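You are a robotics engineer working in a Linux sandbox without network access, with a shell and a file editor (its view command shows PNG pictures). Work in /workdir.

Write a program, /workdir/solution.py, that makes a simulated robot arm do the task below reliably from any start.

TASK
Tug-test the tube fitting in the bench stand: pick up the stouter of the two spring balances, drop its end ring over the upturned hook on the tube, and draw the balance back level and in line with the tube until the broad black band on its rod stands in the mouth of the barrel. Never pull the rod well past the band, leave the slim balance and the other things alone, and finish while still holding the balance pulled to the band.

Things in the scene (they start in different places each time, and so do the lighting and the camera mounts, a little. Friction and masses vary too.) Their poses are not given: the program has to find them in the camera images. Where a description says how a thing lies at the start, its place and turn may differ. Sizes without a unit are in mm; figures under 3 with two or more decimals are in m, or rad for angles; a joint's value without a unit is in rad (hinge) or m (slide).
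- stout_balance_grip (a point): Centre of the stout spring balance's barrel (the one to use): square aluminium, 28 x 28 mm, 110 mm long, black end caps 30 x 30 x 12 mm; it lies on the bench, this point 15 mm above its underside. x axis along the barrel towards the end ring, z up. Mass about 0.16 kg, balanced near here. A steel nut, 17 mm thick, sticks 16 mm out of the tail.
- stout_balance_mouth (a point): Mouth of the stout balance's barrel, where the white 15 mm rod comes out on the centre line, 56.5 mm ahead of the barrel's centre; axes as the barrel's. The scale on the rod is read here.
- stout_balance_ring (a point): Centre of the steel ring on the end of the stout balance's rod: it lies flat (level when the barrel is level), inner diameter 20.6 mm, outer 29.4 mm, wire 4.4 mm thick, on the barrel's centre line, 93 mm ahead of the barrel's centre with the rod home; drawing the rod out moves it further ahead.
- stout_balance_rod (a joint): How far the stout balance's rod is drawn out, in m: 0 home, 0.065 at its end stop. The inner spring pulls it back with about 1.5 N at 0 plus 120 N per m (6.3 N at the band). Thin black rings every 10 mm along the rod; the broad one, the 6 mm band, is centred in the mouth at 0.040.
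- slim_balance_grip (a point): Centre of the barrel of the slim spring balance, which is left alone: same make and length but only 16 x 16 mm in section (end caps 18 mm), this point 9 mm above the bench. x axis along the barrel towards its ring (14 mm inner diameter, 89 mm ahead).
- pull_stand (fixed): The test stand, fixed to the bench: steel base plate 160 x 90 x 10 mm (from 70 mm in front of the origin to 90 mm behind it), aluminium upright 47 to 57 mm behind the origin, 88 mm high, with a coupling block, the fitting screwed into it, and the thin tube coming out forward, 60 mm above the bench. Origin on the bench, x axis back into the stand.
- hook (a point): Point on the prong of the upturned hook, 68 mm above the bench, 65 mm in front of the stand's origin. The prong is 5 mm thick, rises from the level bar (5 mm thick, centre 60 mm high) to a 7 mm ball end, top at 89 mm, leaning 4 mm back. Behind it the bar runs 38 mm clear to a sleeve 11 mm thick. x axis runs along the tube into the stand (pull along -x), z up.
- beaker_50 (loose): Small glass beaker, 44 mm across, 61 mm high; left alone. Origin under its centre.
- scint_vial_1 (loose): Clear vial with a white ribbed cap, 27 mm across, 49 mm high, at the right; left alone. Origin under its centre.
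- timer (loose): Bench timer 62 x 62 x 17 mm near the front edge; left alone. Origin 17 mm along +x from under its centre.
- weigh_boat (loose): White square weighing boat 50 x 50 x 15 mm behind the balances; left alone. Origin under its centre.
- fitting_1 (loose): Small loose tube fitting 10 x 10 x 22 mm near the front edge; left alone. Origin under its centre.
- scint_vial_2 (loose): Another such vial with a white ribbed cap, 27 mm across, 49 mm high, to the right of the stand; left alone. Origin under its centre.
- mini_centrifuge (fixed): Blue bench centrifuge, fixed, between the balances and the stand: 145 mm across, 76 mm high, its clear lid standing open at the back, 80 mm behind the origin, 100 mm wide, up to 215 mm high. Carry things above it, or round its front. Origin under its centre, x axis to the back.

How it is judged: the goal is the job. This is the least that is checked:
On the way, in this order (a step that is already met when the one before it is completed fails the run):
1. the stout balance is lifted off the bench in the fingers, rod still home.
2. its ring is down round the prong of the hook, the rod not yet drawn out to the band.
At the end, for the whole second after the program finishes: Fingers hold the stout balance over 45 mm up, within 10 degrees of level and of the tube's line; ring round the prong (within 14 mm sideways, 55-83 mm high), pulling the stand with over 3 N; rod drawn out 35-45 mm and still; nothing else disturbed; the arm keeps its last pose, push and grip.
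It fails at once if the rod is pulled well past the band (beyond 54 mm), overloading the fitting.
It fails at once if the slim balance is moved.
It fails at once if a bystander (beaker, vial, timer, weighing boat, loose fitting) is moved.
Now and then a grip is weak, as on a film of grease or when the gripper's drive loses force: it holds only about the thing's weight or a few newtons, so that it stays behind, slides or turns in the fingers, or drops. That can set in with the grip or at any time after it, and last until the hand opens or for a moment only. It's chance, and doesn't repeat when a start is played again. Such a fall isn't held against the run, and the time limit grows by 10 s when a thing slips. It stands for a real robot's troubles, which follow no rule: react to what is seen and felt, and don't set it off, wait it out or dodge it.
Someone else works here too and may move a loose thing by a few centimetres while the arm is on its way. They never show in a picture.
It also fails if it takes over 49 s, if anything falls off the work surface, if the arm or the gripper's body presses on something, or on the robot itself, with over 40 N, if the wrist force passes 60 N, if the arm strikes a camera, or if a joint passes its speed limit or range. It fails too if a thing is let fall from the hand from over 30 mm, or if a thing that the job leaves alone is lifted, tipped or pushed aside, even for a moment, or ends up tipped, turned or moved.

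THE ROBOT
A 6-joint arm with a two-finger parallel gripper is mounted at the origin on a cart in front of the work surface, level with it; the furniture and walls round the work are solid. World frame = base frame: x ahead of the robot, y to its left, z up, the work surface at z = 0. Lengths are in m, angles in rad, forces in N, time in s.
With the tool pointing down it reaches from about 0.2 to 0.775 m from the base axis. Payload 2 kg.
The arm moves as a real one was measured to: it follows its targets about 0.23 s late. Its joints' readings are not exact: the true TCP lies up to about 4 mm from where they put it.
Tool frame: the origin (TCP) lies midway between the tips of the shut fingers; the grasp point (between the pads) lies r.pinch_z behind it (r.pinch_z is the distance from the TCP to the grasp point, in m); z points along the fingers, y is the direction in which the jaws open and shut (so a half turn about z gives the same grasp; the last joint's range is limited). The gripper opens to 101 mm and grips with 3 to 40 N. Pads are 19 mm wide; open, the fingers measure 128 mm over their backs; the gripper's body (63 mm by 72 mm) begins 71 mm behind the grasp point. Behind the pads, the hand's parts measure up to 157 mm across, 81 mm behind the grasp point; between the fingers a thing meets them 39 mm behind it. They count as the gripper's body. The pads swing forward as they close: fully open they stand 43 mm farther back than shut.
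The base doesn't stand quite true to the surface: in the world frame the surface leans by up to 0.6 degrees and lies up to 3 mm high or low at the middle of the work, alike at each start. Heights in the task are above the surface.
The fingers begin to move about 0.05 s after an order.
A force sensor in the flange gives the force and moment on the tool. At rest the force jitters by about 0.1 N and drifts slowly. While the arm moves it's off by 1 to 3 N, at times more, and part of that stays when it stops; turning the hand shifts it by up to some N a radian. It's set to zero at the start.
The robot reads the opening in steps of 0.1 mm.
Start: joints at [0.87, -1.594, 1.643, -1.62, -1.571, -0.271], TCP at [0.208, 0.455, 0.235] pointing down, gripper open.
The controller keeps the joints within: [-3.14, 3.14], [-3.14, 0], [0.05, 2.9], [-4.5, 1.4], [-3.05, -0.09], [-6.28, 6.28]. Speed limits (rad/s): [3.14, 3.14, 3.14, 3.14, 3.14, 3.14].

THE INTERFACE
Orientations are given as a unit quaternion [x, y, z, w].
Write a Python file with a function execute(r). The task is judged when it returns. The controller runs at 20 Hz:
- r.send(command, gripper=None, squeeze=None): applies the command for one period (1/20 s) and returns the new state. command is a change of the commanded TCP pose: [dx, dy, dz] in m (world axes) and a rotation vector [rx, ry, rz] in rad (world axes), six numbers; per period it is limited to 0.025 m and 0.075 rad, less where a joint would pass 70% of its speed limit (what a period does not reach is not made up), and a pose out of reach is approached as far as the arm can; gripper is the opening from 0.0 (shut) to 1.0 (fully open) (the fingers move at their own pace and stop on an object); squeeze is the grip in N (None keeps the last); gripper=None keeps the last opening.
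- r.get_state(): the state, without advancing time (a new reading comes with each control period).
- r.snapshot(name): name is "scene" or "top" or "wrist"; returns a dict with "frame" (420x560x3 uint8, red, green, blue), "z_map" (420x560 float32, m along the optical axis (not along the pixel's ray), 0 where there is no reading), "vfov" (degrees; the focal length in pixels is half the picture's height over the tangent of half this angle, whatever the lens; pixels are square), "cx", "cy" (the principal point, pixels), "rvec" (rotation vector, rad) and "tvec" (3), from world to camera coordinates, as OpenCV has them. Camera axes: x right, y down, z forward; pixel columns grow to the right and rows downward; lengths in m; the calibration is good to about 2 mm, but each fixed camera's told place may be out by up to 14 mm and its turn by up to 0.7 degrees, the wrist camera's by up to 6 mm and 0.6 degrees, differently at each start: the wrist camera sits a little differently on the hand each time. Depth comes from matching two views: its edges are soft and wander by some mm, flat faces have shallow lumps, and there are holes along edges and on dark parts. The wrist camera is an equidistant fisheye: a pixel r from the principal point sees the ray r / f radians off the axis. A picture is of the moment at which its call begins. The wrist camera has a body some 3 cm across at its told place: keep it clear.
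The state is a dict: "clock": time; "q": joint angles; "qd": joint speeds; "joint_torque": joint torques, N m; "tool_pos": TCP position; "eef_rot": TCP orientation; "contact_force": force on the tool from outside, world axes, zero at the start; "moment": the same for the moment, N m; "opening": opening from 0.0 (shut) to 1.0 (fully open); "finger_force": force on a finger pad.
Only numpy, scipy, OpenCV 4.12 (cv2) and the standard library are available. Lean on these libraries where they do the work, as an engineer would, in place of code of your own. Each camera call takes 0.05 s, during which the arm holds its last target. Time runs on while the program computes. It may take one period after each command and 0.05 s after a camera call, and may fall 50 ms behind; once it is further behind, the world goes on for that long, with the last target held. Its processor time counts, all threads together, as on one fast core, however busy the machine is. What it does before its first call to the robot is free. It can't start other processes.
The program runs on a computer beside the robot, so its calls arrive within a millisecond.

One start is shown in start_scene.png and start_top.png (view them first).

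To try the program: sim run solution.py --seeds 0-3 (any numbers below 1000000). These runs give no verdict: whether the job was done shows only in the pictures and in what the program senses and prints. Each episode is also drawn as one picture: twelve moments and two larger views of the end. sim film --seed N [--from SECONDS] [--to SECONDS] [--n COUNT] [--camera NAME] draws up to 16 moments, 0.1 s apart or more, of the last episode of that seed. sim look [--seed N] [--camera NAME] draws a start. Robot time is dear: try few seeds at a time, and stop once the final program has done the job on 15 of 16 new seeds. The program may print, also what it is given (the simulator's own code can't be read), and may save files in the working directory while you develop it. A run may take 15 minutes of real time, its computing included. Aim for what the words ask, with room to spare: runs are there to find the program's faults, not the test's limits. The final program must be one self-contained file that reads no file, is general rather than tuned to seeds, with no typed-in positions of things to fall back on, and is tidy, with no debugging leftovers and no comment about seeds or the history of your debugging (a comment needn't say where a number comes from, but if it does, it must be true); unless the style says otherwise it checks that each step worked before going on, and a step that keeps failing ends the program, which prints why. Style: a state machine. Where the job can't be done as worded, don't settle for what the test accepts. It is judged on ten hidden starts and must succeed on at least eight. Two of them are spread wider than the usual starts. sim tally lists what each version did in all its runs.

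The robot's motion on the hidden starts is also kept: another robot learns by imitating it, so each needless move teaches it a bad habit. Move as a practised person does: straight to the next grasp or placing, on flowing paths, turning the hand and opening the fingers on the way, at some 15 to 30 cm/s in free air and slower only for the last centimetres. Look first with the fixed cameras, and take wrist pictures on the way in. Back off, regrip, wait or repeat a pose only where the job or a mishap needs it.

View /workdir/start_scene.png

View /workdir/start_top.png

```bash
cd /workdir; ls -la; sim --help; sim run --help; sim look --help; sim film --help; nproc; python3 -c "import matplotlib; print(matplotlib.__version__)"
```

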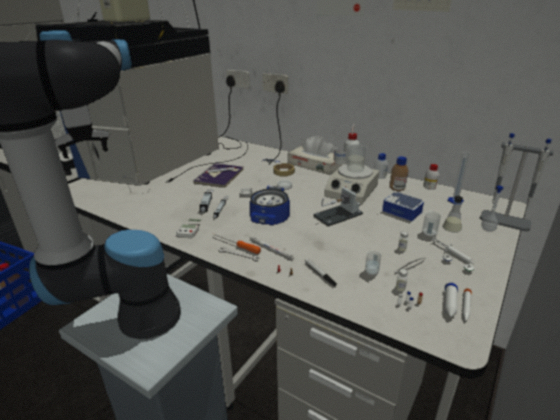

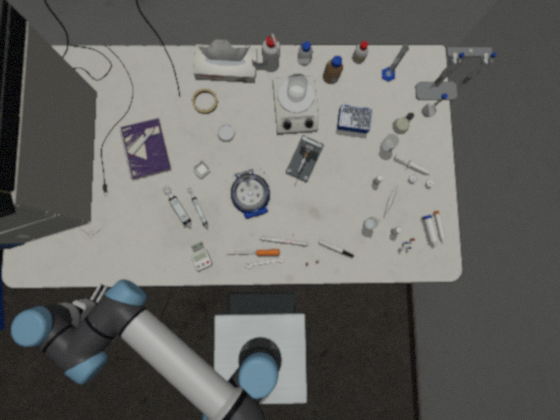

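```text
total 696
drwxr-xr-x  3 agent agent   4096 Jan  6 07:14 .
drwxr-xr-x 23 root  root    4096 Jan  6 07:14 ..
drwxr-xr-x  2 agent agent   4096 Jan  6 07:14 pics
-rw-r--r--  1 agent agent 354514 Jan  1  1970 start_scene.png
-rw-r--r--  1 agent agent 342766 Jan  1  1970 start_top.png
usage: sim [-h] {run,look,film,tally} ...

positional arguments:
  {run,look,film,tally}

options:
  -h, --help            show this help message and exit
usage: sim run [-h] [--seeds SEEDS] [--film] program

positional arguments:
  program

options:
  -h, --help     show this help message and exit
  --seeds SEEDS
  --film
usage: sim look [-h] [--seed SEED] [--camera CAMERA]

options:
  -h, --help       show this help message and exit
  --seed SEED
  --camera CAMERA
usage: sim film [-h] [--seed SEED] [--from START] [--to STOP] [--n N]
                [--camera CAMERA]

options:
  -h, --help       show this help message and exit
  --seed SEED
  --from START
  --to STOP
  --n N
  --camera CAMERA
4
Traceback (most recent call last):
  File "<string>", line 1, in <module>
    import matplotlib; print(matplotlib.__version__)
    ^^^^^^^^^^^^^^^^^
ModuleNotFoundError: No module named 'matplotlib'
```

```bash
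cd /workdir; mkdir -p data; cat > probe.py <<'E'
import numpy as np, pickle, time, os
def execute(r):
    s=r.get_state(); print(s, r.pinch_z, [a for a in dir(r) if not a.startswith('_')])
    d={n:r.snapshot(n) for n in ('scene','top','wrist')}
    for n in d: print(n,{k:v for k,v in d[n].items() if k not in('frame','z_map')})
    d['state']=s
    k=len(os.listdir('/workdir/data'))
    pickle.dump(d,open('/workdir/data/start%d.pkl'%k,'wb'))
E
sim run probe.py --seeds 0-5; ls data pics
```

```text
seed 0: ran (1.45 s)
  peaks (forces smoothed over 0.04 s; joint_speed as a share of its limit): {'wrist_N': 0.02, 'joint_speed': 0.0}
  printed:
    {'clock': 0.0, 'q': array([ 0.8697  , -1.5939  ,  1.6434  , -1.6203  , -1.5708  , -0.271308]), 'qd': array([ 0.00116507, -0.00059897, -0.00198662, -0.00036589, -0.00169193,
           -0.00016262]), 'joint_torque': array([ 1.58863944e-01, -2.15400785e+01, -2.24686979e+01, -2.42604570e+00,
           -1.23565223e-02,  1.90575248e-02]), 'tool_pos': array([0.20833203, 0.45452294, 0.23499387]), 'eef_rot': array([8.41628894e-01, 5.40056298e-01, 2.29635155e-06, 1.21366693e-06]), 'contact_force': array([0., 0., 0.]), 'moment': array([-5.97932999e-05, -8.41310832e-04,  5.08917672e-04]), 'finger_force': 0.0, 'opening': 1.0003174603174603} 0.015 ['Unreachable', 'get_state', 'pinch_z', 'send', 'snapshot']
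    scene {'vfov': 54.7036552389859, 'cx': 281.7309551125116, 'cy': 214.3134507387108, 'rvec': array([ 1.86653438, -1.01392687,  0.54733484]), 'tvec': array([-0.33143194,  0.25940184,  1.03971933])}
    top {'vfov': 55.43455590702709, 'cx': 272.92453072343505, 'cy': 207.93923570090215, 'rvec': array([ 2.14527299, -2.15284494,  0.13575216]), 'tvec': array([-0.02250936,  0.53972464,  1.36930931])}
    wrist {'vfov': 61.1812879294966, 'cx': 283.61869176364814, 'cy': 214.1205595139083, 'rvec': array([-2.6809155 ,  0.58385135,  0.1214723 ]), 'tvec': array([0.02306784, 0.38258758, 0.60881684])}
seed 1: ran (1.45 s)
  peaks (forces smoothed over 0.04 s; joint_speed as a share of its limit): {'wrist_N': 0.02, 'joint_speed': 0.0}
  printed:
    {'clock': 0.0, 'q': array([ 0.8697  , -1.5939  ,  1.6434  , -1.6203  , -1.5708  , -0.271296]), 'qd': array([-0.00015601,  0.0003323 , -0.00170485,  0.00034969,  0.00198422,
            0.00150428]), 'joint_torque': array([  0.16920144, -21.60258933, -22.44510416,  -2.41896628,
             0.04032108,   0.04438157]), 'tool_pos': array([0.20833203, 0.45452294, 0.23499387]), 'eef_rot': array([8.41632134e-01, 5.40051248e-01, 2.29635884e-06, 1.21365315e-06]), 'contact_force': array([0., 0., 0.]), 'moment': array([0.00975127, 0.00650047, 0.00367439]), 'finger_force': 0.0, 'opening': 1.0003174603174603} 0.015 ['Unreachable', 'get_state', 'pinch_z', 'send', 'snapshot']
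    scene {'vfov': 54.7036552389859, 'cx': 281.7309551125116, 'cy': 214.3134507387108, 'rvec': array([ 1.88014797, -0.98210867,  0.57011549]), 'tvec': array([-0.3349598 ,  0.26451801,  1.01089419])}
    top {'vfov': 55.43455590702709, 'cx': 272.92453072343505, 'cy': 207.93923570090215, 'rvec': array([ 2.13938717, -2.18139672,  0.10983419]), 'tvec': array([-0.02129982,  0.49742802,  1.37161692])}
    wrist {'vfov': 61.1812879294966, 'cx': 283.61869176364814, 'cy': 214.1205595139083, 'rvec': array([-2.6809155 ,  0.58385135,  0.1214723 ]), 'tvec': array([0.02306322, 0.38258613, 0.60882055])}
seed 2: ran (1.45 s)
  peaks (forces smoothed over 0.04 s; joint_speed as a share of its limit): {'wrist_N': 0.02, 'joint_speed': 0.0}
  printed:
    {'clock': 0.0, 'q': array([ 0.8697  , -1.5939  ,  1.6434  , -1.6203  , -1.5708  , -0.271296]), 'qd': array([-0.00039424, -0.00086045,  0.00114135,  0.00111847,  0.00105855,
           -0.00156734]), 'joint_torque': array([ 1.59035196e-01, -2.16446098e+01, -2.24705609e+01, -2.42699603e+00,
           -8.03098469e-03, -3.43492818e-02]), 'tool_pos': array([0.20833203, 0.45452294, 0.23499387]), 'eef_rot': array([8.41632134e-01, 5.40051248e-01, 2.29635884e-06, 1.21365315e-06]), 'contact_force': array([0., 0., 0.]), 'moment': array([-0.00014969,  0.00141665,  0.00106828]), 'finger_force': 0.0, 'opening': 1.0003174603174603} 0.015 ['Unreachable', 'get_state', 'pinch_z', 'send', 'snapshot']
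    scene {'vfov': 54.7036552389859, 'cx': 281.7309551125116, 'cy': 214.3134507387108, 'rvec': array([ 1.88792446, -0.98238467,  0.57009519]), 'tvec': array([-0.33279752,  0.24666689,  1.04161973])}
    top {'vfov': 55.43455590702709, 'cx': 272.92453072343505, 'cy': 207.93923570090215, 'rvec': array([ 2.11087718, -2.17866384,  0.12703629]), 'tvec': array([-0.01772731,  0.52801569,  1.39813504])}
    wrist {'vfov': 61.1812879294966, 'cx': 283.61869176364814, 'cy': 214.1205595139083, 'rvec': array([-2.6809155 ,  0.58385135,  0.1214723 ]), 'tvec': array([0.02307166, 0.38258544, 0.60881825])}
seed 3: ran (1.45 s)
  peaks (forces smoothed over 0.04 s; joint_speed as a share of its limit): {'wrist_N': 0.02, 'joint_speed': 0.0}
  printed:
    {'clock': 0.0, 'q': array([ 0.8697  , -1.5939  ,  1.6434  , -1.6203  , -1.5708  , -0.271296]), 'qd': array([-0.00070885,  0.00095004,  0.00013557,  0.00149876, -0.00047641,
           -0.00111872]), 'joint_torque': array([ 1.19136652e-01, -2.17152083e+01, -2.24813004e+01, -2.37351452e+00,
            1.44641693e-02, -6.84688164e-03]), 'tool_pos': array([0.20833203, 0.45452294, 0.23499387]), 'eef_rot': array([8.41632134e-01, 5.40051248e-01, 2.29635884e-06, 1.21365315e-06]), 'contact_force': array([0., 0., 0.]), 'moment': array([-0.00767663,  0.00120237,  0.00585209]), 'finger_force': 0.0, 'opening': 1.0003174603174603} 0.015 ['Unreachable', 'get_state', 'pinch_z', 'send', 'snapshot']
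    scene {'vfov': 54.7036552389859, 'cx': 281.7309551125116, 'cy': 214.3134507387108, 'rvec': array([ 1.91035695, -0.93877557,  0.58312907]), 'tvec': array([-0.32748701,  0.24877481,  1.03167105])}
    top {'vfov': 55.43455590702709, 'cx': 272.92453072343505, 'cy': 207.93923570090215, 'rvec': array([ 2.14389163, -2.17104067,  0.11878655]), 'tvec': array([-0.03737872,  0.51794321,  1.39807261])}
    wrist {'vfov': 61.1812879294966, 'cx': 283.61869176364814, 'cy': 214.1205595139083, 'rvec': array([-2.6809155 ,  0.58385135,  0.1214723 ]), 'tvec': array([0.02306987, 0.38258498, 0.60881957])}
seed 4: ran (1.45 s)
  peaks (forces smoothed over 0.04 s; joint_speed as a share of its limit): {'wrist_N': 0.02, 'joint_speed': 0.0}
  printed:
    {'clock': 0.0, 'q': array([ 0.8697  , -1.5939  ,  1.6434  , -1.6203  , -1.5708  , -0.271296]), 'qd': array([ 9.75926244e-07,  4.47913223e-04, -6.16885011e-04, -4.23538627e-04,
           -9.80752839e-04,  2.91804867e-04]), 'joint_torque': array([  0.15072165, -21.68159688, -22.48151389,  -2.40809175,
            -0.05066323,  -0.02609699]), 'tool_pos': array([0.20833203, 0.45452294, 0.23499387]), 'eef_rot': array([8.41632134e-01, 5.40051248e-01, 2.29635884e-06, 1.21365315e-06]), 'contact_force': array([0., 0., 0.]), 'moment': array([ 0.00136178, -0.00254697,  0.01191858]), 'finger_force': 0.0, 'opening': 1.0003174603174603} 0.015 ['Unreachable', 'get_state', 'pinch_z', 'send', 'snapshot']
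    scene {'vfov': 54.7036552389859, 'cx': 281.7309551125116, 'cy': 214.3134507387108, 'rvec': array([ 1.91050133, -0.99483502,  0.56735933]), 'tvec': array([-0.33151769,  0.25395072,  1.03414617])}
    top {'vfov': 55.43455590702709, 'cx': 272.92453072343505, 'cy': 207.93923570090215, 'rvec': array([ 2.10828072, -2.19079187,  0.14215069]), 'tvec': array([-0.02331821,  0.53495731,  1.35125095])}
    wrist {'vfov': 61.1812879294966, 'cx': 283.61869176364814, 'cy': 214.1205595139083, 'rvec': array([-2.6809155 ,  0.58385135,  0.1214723 ]), 'tvec': array([0.02305797, 0.38258676, 0.60882168])}
seed 5: ran (1.45 s)
  peaks (forces smoothed over 0.04 s; joint_speed as a share of its limit): {'wrist_N': 0.02, 'joint_speed': 0.0}
  printed:
    {'clock': 0.0, 'q': array([ 0.8697  , -1.5939  ,  1.6434  , -1.6203  , -1.5708  , -0.271308]), 'qd': array([ 0.00072888,  0.00201172, -0.00100487, -0.00127589,  0.00048977,
           -0.00019266]), 'joint_torque': array([ 1.55436940e-01, -2.17689668e+01, -2.25292613e+01, -2.38612005e+00,
           -6.34577202e-02,  2.21828745e-02]), 'tool_pos': array([0.20833203, 0.45452294, 0.23499387]), 'eef_rot': array([8.41628894e-01, 5.40056298e-01, 2.29635155e-06, 1.21366693e-06]), 'contact_force': array([0., 0., 0.]), 'moment': array([-0.01147033, -0.00403424, -0.00097858]), 'finger_force': 0.0, 'opening': 1.0003174603174603} 0.015 ['Unreachable', 'get_state', 'pinch_z', 'send', 'snapshot']
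    scene {'vfov': 54.7036552389859, 'cx': 281.7309551125116, 'cy': 214.3134507387108, 'rvec': array([ 1.8653887 , -0.99160375,  0.57557181]), 'tvec': array([-0.32512536,  0.27922493,  1.00761613])}
    top {'vfov': 55.43455590702709, 'cx': 272.92453072343505, 'cy': 207.93923570090215, 'rvec': array([ 2.11714557, -2.17219388,  0.14692888]), 'tvec': array([-0.02716516,  0.52601529,  1.38265955])}
    wrist {'vfov': 61.1812879294966, 'cx': 283.61869176364814, 'cy': 214.1205595139083, 'rvec': array([-2.6809155 ,  0.58385135,  0.1214723 ]), 'tvec': array([0.02307525, 0.38258588, 0.60881626])}
6 run
data:
start0.pkl
start1.pkl
start2.pkl
start3.pkl
start4.pkl
start5.pkl

pics:
```

```bash
cd /workdir; cat > viz.py <<'E'
import numpy as np, pickle, cv2
from scipy.spatial.transform import Rotation as Rot
def cloud(s,fish=False):
    z=s['z_map'].astype(float);H,W=z.shape;f=H/2/np.tan(np.radians(s['vfov'])/2)
    u,v=np.meshgrid((np.arange(W)-s['cx'])/f,(np.arange(H)-s['cy'])/f)
    if fish:
        r=np.hypot(u,v);k=np.tan(r)/np.maximum(r,1e-9);u=u*k;v=v*k
    P=np.stack([u*z,v*z,z],-1);R=Rot.from_rotvec(s['rvec']).as_matrix()
    return (P-s['tvec'])@R
def proj(s,P,fish=False):
    f=210/np.tan(np.radians(s['vfov'])/2)
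    c=P@Rot.from_rotvec(s['rvec']).as_matrix().T+s['tvec']
    u=c[...,0]/c[...,2];v=c[...,1]/c[...,2]
    if fish:
        r=np.hypot(u,v);k=np.arctan(r)/np.maximum(r,1e-9);u=u*k;v=v*k
    return u*f+s['cx'],v*f+s['cy']
def hmap(h,lo,hi,valid):
    im=cv2.applyColorMap((np.clip((h-lo)/(hi-lo),0,1)*255).astype(np.uint8),cv2.COLORMAP_TURBO);im[~valid]=0;return im
E
cat > v1.py <<'E'
from viz import *
rows=[]
for k in range(6):
    d=pickle.load(open(f'data/start{k}.pkl','rb'));s=d['top']
    P=cloud(s)
    X,Y=np.meshgrid(np.arange(.8,.25,-.0015),np.arange(.45,-.35,-.0015),indexing='ij')
    u,v=proj(s,np.stack([X,Y,0*X],-1));u=u.astype('f4');v=v.astype('f4')
    a=cv2.remap(s['frame'][...,::-1],u,v,cv2.INTER_CUBIC);b=cv2.remap(hmap(P[...,2],-.02,.09,s['z_map']>0),u,v,cv2.INTER_NEAREST)
    rows.append(np.hstack([a,b]))
cv2.imwrite('a.png',np.vstack(rows[:3]));cv2.imwrite('b.png',np.vstack(rows[3:]))
s=d['wrist'];cv2.imwrite('c.png',np.hstack([s['frame'][...,::-1],hmap(s['z_map'],0,.6,s['z_map']>0)]))
st=d['state'];Rt=Rot.from_quat(st['eef_rot']).as_matrix();R=Rot.from_rotvec(s['rvec']).as_matrix()
print(Rt,Rt.T@R.T,Rt.T@(-R.T@s['tvec']-st['tool_pos']))
for n in('top','scene'):
    s=d[n];R=Rot.from_rotvec(s['rvec']).as_matrix();print(-R.T@s['tvec'])
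E
python3 v1.py
```

View /workdir/a.png

View /workdir/b.png

View /workdir/c.png

```text
[[ 4.16689298e-01  9.09048969e-01  5.17624857e-06]
 [ 9.09048969e-01 -4.16689298e-01  4.37403933e-07]
 [ 2.55450898e-06  4.52320189e-06 -1.00000000e+00]] [[ 6.92073609e-04 -9.19176177e-01 -3.93846007e-01]
 [ 9.99999051e-01  1.10526868e-03 -8.22310456e-04]
 [ 1.19115384e-03 -3.93845064e-01  9.19176070e-01]] [ 0.09143672 -0.0229704  -0.17396929]
[ 0.346611   -0.04462081  1.41084088]
[-0.43384719 -0.71100647  0.74168704]
```

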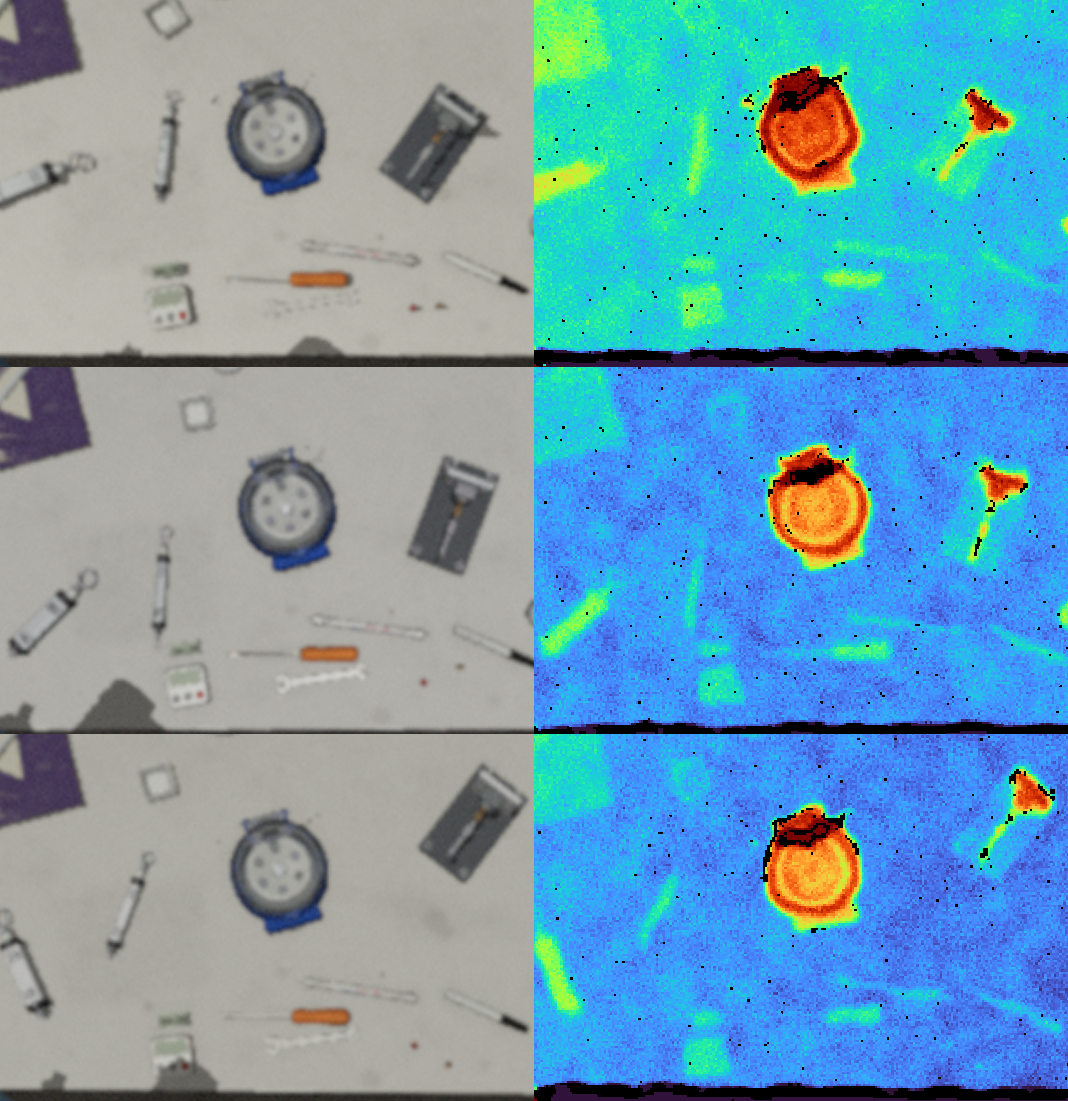

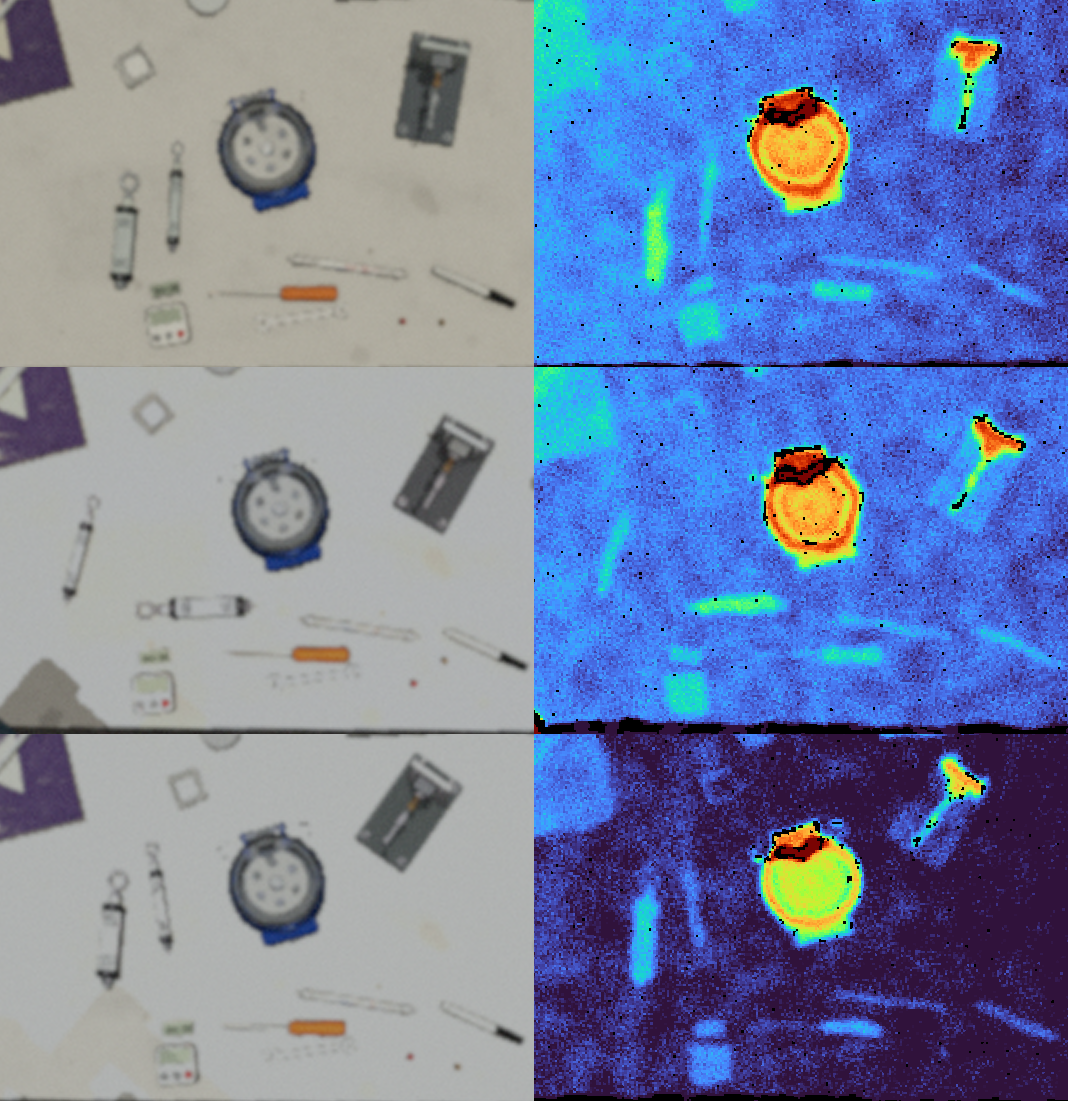

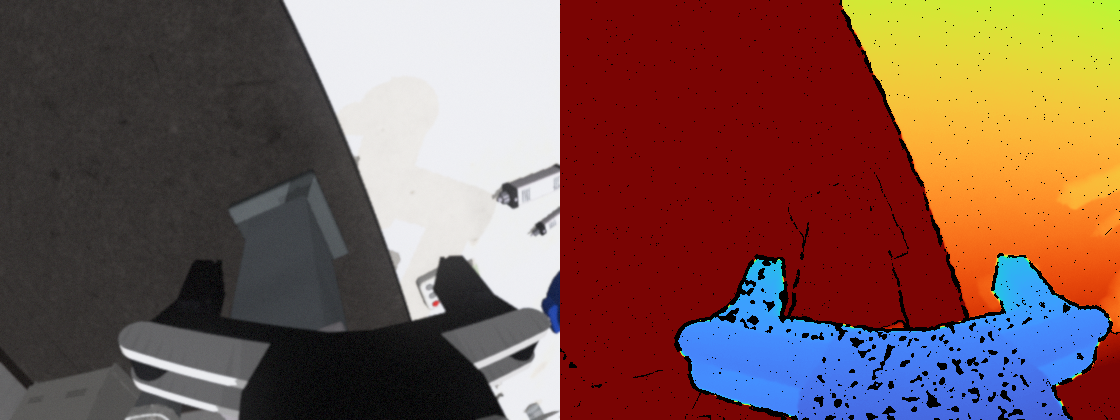

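```bash
cd /workdir; sed -i 's/; print(s, r.pinch_z.*//; /for n in d: print/d' probe.py; sim run probe.py --seeds 6-17 | tail -1
cat > v1.py <<'E'
from viz import *
rows=[]
for k in range(6,18):
    d=pickle.load(open(f'data/start{k}.pkl','rb'));s=d['top']
    X,Y=np.meshgrid(np.arange(.85,.25,-.002),np.arange(.6,-.5,-.002),indexing='ij')
    u,v=proj(s,np.stack([X,Y,0*X],-1));u=u.astype('f4');v=v.astype('f4')
    rows.append(cv2.remap(s['frame'][...,::-1],u,v,cv2.INTER_CUBIC))
cv2.imwrite('a.png',np.vstack([np.hstack(rows[i:i+3]) for i in range(0,12,3)]))
s=d['scene'];cv2.imwrite('b.png',cv2.resize(s['frame'][130:300,160:460,::-1],None,fx=4,fy=4,interpolation=cv2.INTER_CUBIC))
E
python3 v1.py
```

View /workdir/a.png

View /workdir/b.png

```text
12 run
```

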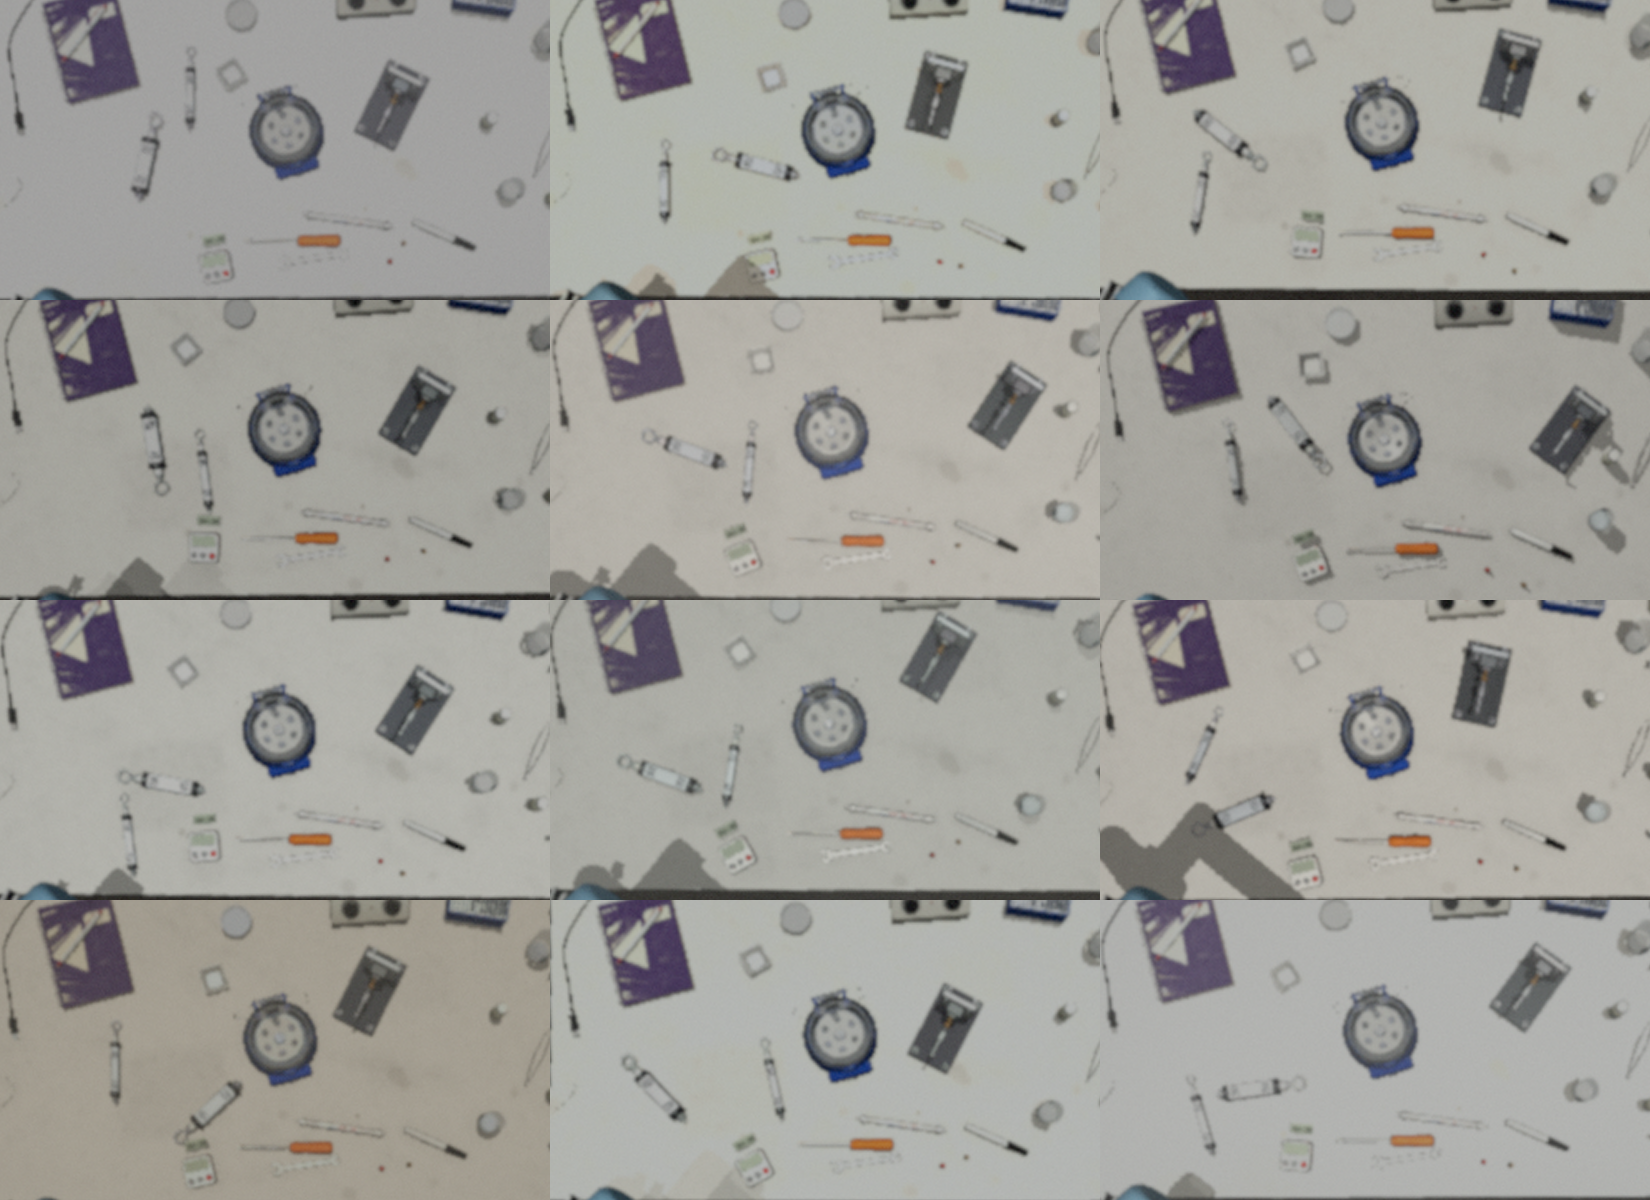

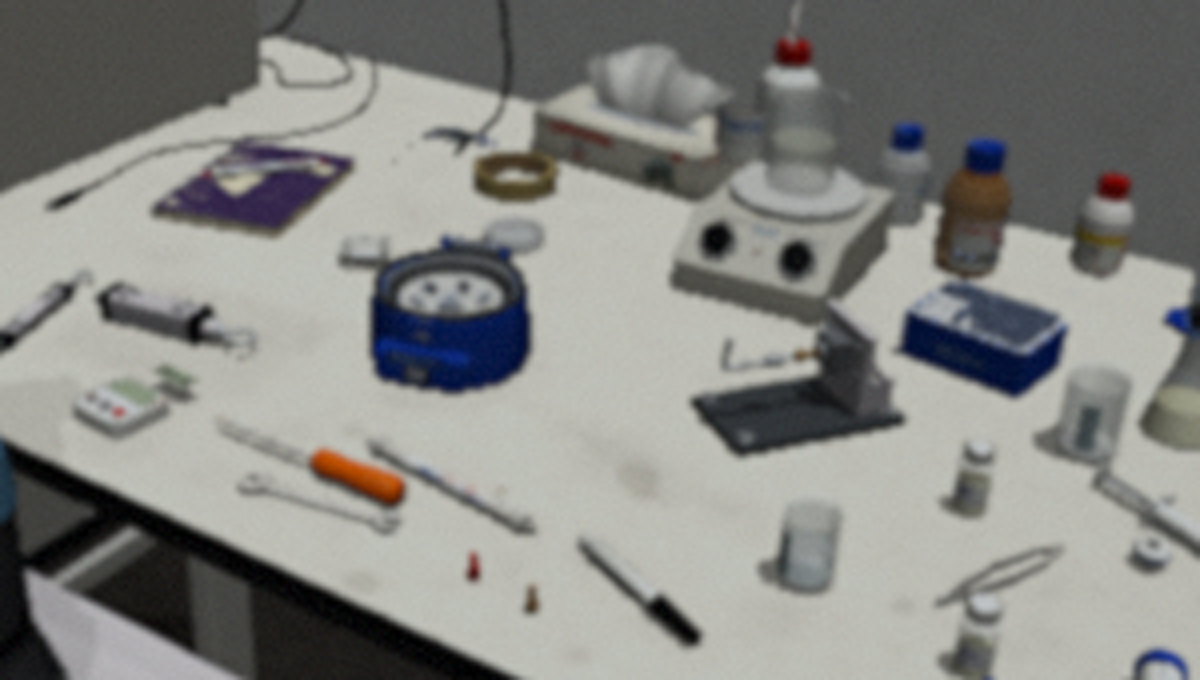

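```bash
cd /workdir; cat > perc.py <<'E'
import numpy as np, cv2
from scipy.spatial.transform import Rotation
cv2.setNumThreads(1)
def rot2(a):
    return np.array([[np.cos(a), -np.sin(a)], [np.sin(a), np.cos(a)]])
class View:
    rays = {}
    def __init__(s, shot, fisheye):
        s.rgb, s.z = shot['frame'], shot['z_map']
        s.f = s.z.shape[0]/2/np.tan(np.radians(shot['vfov'])/2)
        s.c = np.array([shot['cx'], shot['cy']]); s.fisheye = fisheye
        s.R = Rotation.from_rotvec(shot['rvec']).as_matrix(); s.pos = -s.R.T@shot['tvec']
        key=(fisheye,s.f)
        if key not in s.rays:
            v,u=np.indices(s.z.shape); u=(u-s.c[0])/s.f; v=(v-s.c[1])/s.f
            if fisheye:
                a=np.hypot(u,v)+1e-9; u,v=u*np.tan(a)/a,v*np.tan(a)/a
            s.rays[key]=np.dstack([u,v,np.ones_like(u)]).astype('f4')
        s.xyz=cv2.transform(s.rays[key]*s.z[...,None],np.c_[s.R.T,s.pos])
        s.xyz[s.z<=0]=np.nan
        s.grey=cv2.cvtColor(s.rgb,cv2.COLOR_RGB2GRAY).astype('f4')
    def project(s,P):
        c=(P-s.pos)@s.R.T; uv=c[...,:2]/np.maximum(c[...,2:],1e-3)
        if s.fisheye:
            t=np.linalg.norm(uv,axis=-1,keepdims=True)+1e-9; uv=uv*np.arctan(t)/t
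        return (uv*s.f+s.c).astype('f4')
    def sample(s,img,P):
        return cv2.remap(img,s.project(P),None,cv2.INTER_LINEAR,borderValue=(np.nan,)*4)
def bench_plane(view):
    p=view.xyz[::4,::4].reshape(-1,3)
    p=p[(p[:,0]>.3)&(p[:,0]<.85)&(abs(p[:,1])<.55)&(abs(p[:,2])<.06)]
    A=np.c_[p[:,:2],np.ones(len(p))]; k=np.array([0,0,np.median(p[:,2])])
    for tol in (.02,.01,.006,.004):
        m=abs(A@k-p[:,2])<tol; k=np.linalg.lstsq(A[m],p[m,2],rcond=None)[0]
    return k
def grid(x0,x1,y0,y1,res):
    return np.stack(np.meshgrid(np.arange(x0,x1,res),np.arange(y0,y1,res),indexing='ij'),-1)
def box(g,x0,x1,hw):
    return (g[...,0]>=x0)&(g[...,0]<=x1)&(abs(g[...,1])<=hw)
def coarse(view):
    k=bench_plane(view);res=.004
    G=grid(.27,.87,-.55,.65,res)
    H=view.xyz[...,2]-view.xyz[...,:2]@k[:2].astype('f4')-np.float32(k[2])
    bad=np.isnan(H); H=np.nan_to_num(H)
    H=np.where(bad,cv2.blur(H,(5,5))/np.maximum(cv2.blur((~bad).astype('f4'),(5,5)),1e-3),H)
    def at(img,h,G=G): return np.nan_to_num(view.sample(img,np.dstack([G,G@k[:2]+k[2]+h])))
    hm=np.clip(at(H,.029),-.01,.06)
    g=grid(-.1,.1001,-.1,.1001,res);best=[]
    for a in np.radians(np.arange(0,180,10)):
        l=g@rot2(a);i=box(l,-.055,.055,.012);o=box(l,-.06,.06,.032)&~box(l,-1,1,.02)
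        sc=cv2.filter2D(np.abs(hm-.028),-1,(-(i/i.sum())).astype('f4'))-cv2.filter2D(np.abs(hm),-1,(o/o.sum()).astype('f4'))*.7
        j=np.unravel_index(sc.argmax(),sc.shape);best.append((sc[j],G[j],a))
    s,p,a=max(best,key=lambda b:b[0])
    second=max([b[0] for b in best if np.linalg.norm(b[1]-p)>.05],default=-1)
    return s,second,p,a,at,H
E
cat > v2.py <<'E'
from perc import *
import pickle,time
rows=[];r2=[]
for k in range(18):
    d=pickle.load(open(f'data/start{k}.pkl','rb'));t=time.time();v=View(d['top'],False)
    s,s2,p,a,at,H=coarse(v);print(k,round(s*1e3,1),round(s2*1e3,1),p,np.degrees(a),time.time()-t)
    G=grid(-.13,.13,-.04,.04,.001)@rot2(a).T+p
    rows.append(np.hstack([at(v.grey,.02,G),np.clip(at(H,.029,G)*6000,0,255)]))
cv2.imwrite('a.png',np.vstack([np.hstack(rows[:9]),np.hstack(rows[9:])]))
E
python3 v2.py
```

View /workdir/a.png

```text
0 -6.1 -16.6 [0.522 0.406] 110.0 0.11983275413513184
1 -5.4 -14.1 [0.414 0.382] 130.0 0.10379385948181152
2 -5.0 -15.8 [0.438 0.406] 20.0 0.10892844200134277
3 -5.8 -14.5 [0.434 0.266] 0.0 0.10291242599487305
4 -6.5 -16.1 [0.446 0.142] 90.0 0.10149836540222168
5 -5.3 -15.2 [0.49  0.286] 0.0 0.09835433959960938
6 -5.6 -16.9 [0.518 0.302] 170.0 0.09814596176147461
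7 -5.4 -15.2 [0.514 0.17 ] 70.0 0.09826040267944336
8 -5.5 -16.2 [0.582 0.354] 50.0 0.10156083106994629
9 -5.6 -15.2 [0.566 0.29 ] 10.0 0.10452532768249512
10 -6.2 -16.8 [0.542 0.31 ] 70.0 0.10280942916870117
11 -5.5 -15.9 [0.598 0.214] 40.0 0.10230588912963867
12 -5.8 -16.6 [0.482 0.254] 80.0 0.10370755195617676
13 -5.5 -16.7 [0.494 0.354] 70.0 0.1016998291015625
14 -6.5 -17.3 [0.426 0.314] 110.0 0.10066628456115723
15 -5.5 -15.8 [0.442 0.166] 130.0 0.09915542602539062
16 -5.5 -15.6 [0.454 0.374] 40.0 0.09977841377258301
17 -5.4 -15.4 [0.47  0.294] 100.0 0.10084748268127441
[ WARN:0@2.110] global loadsave.cpp:1063 imwrite_ Unsupported depth image for selected encoder is fallbacked to CV_8U.
```

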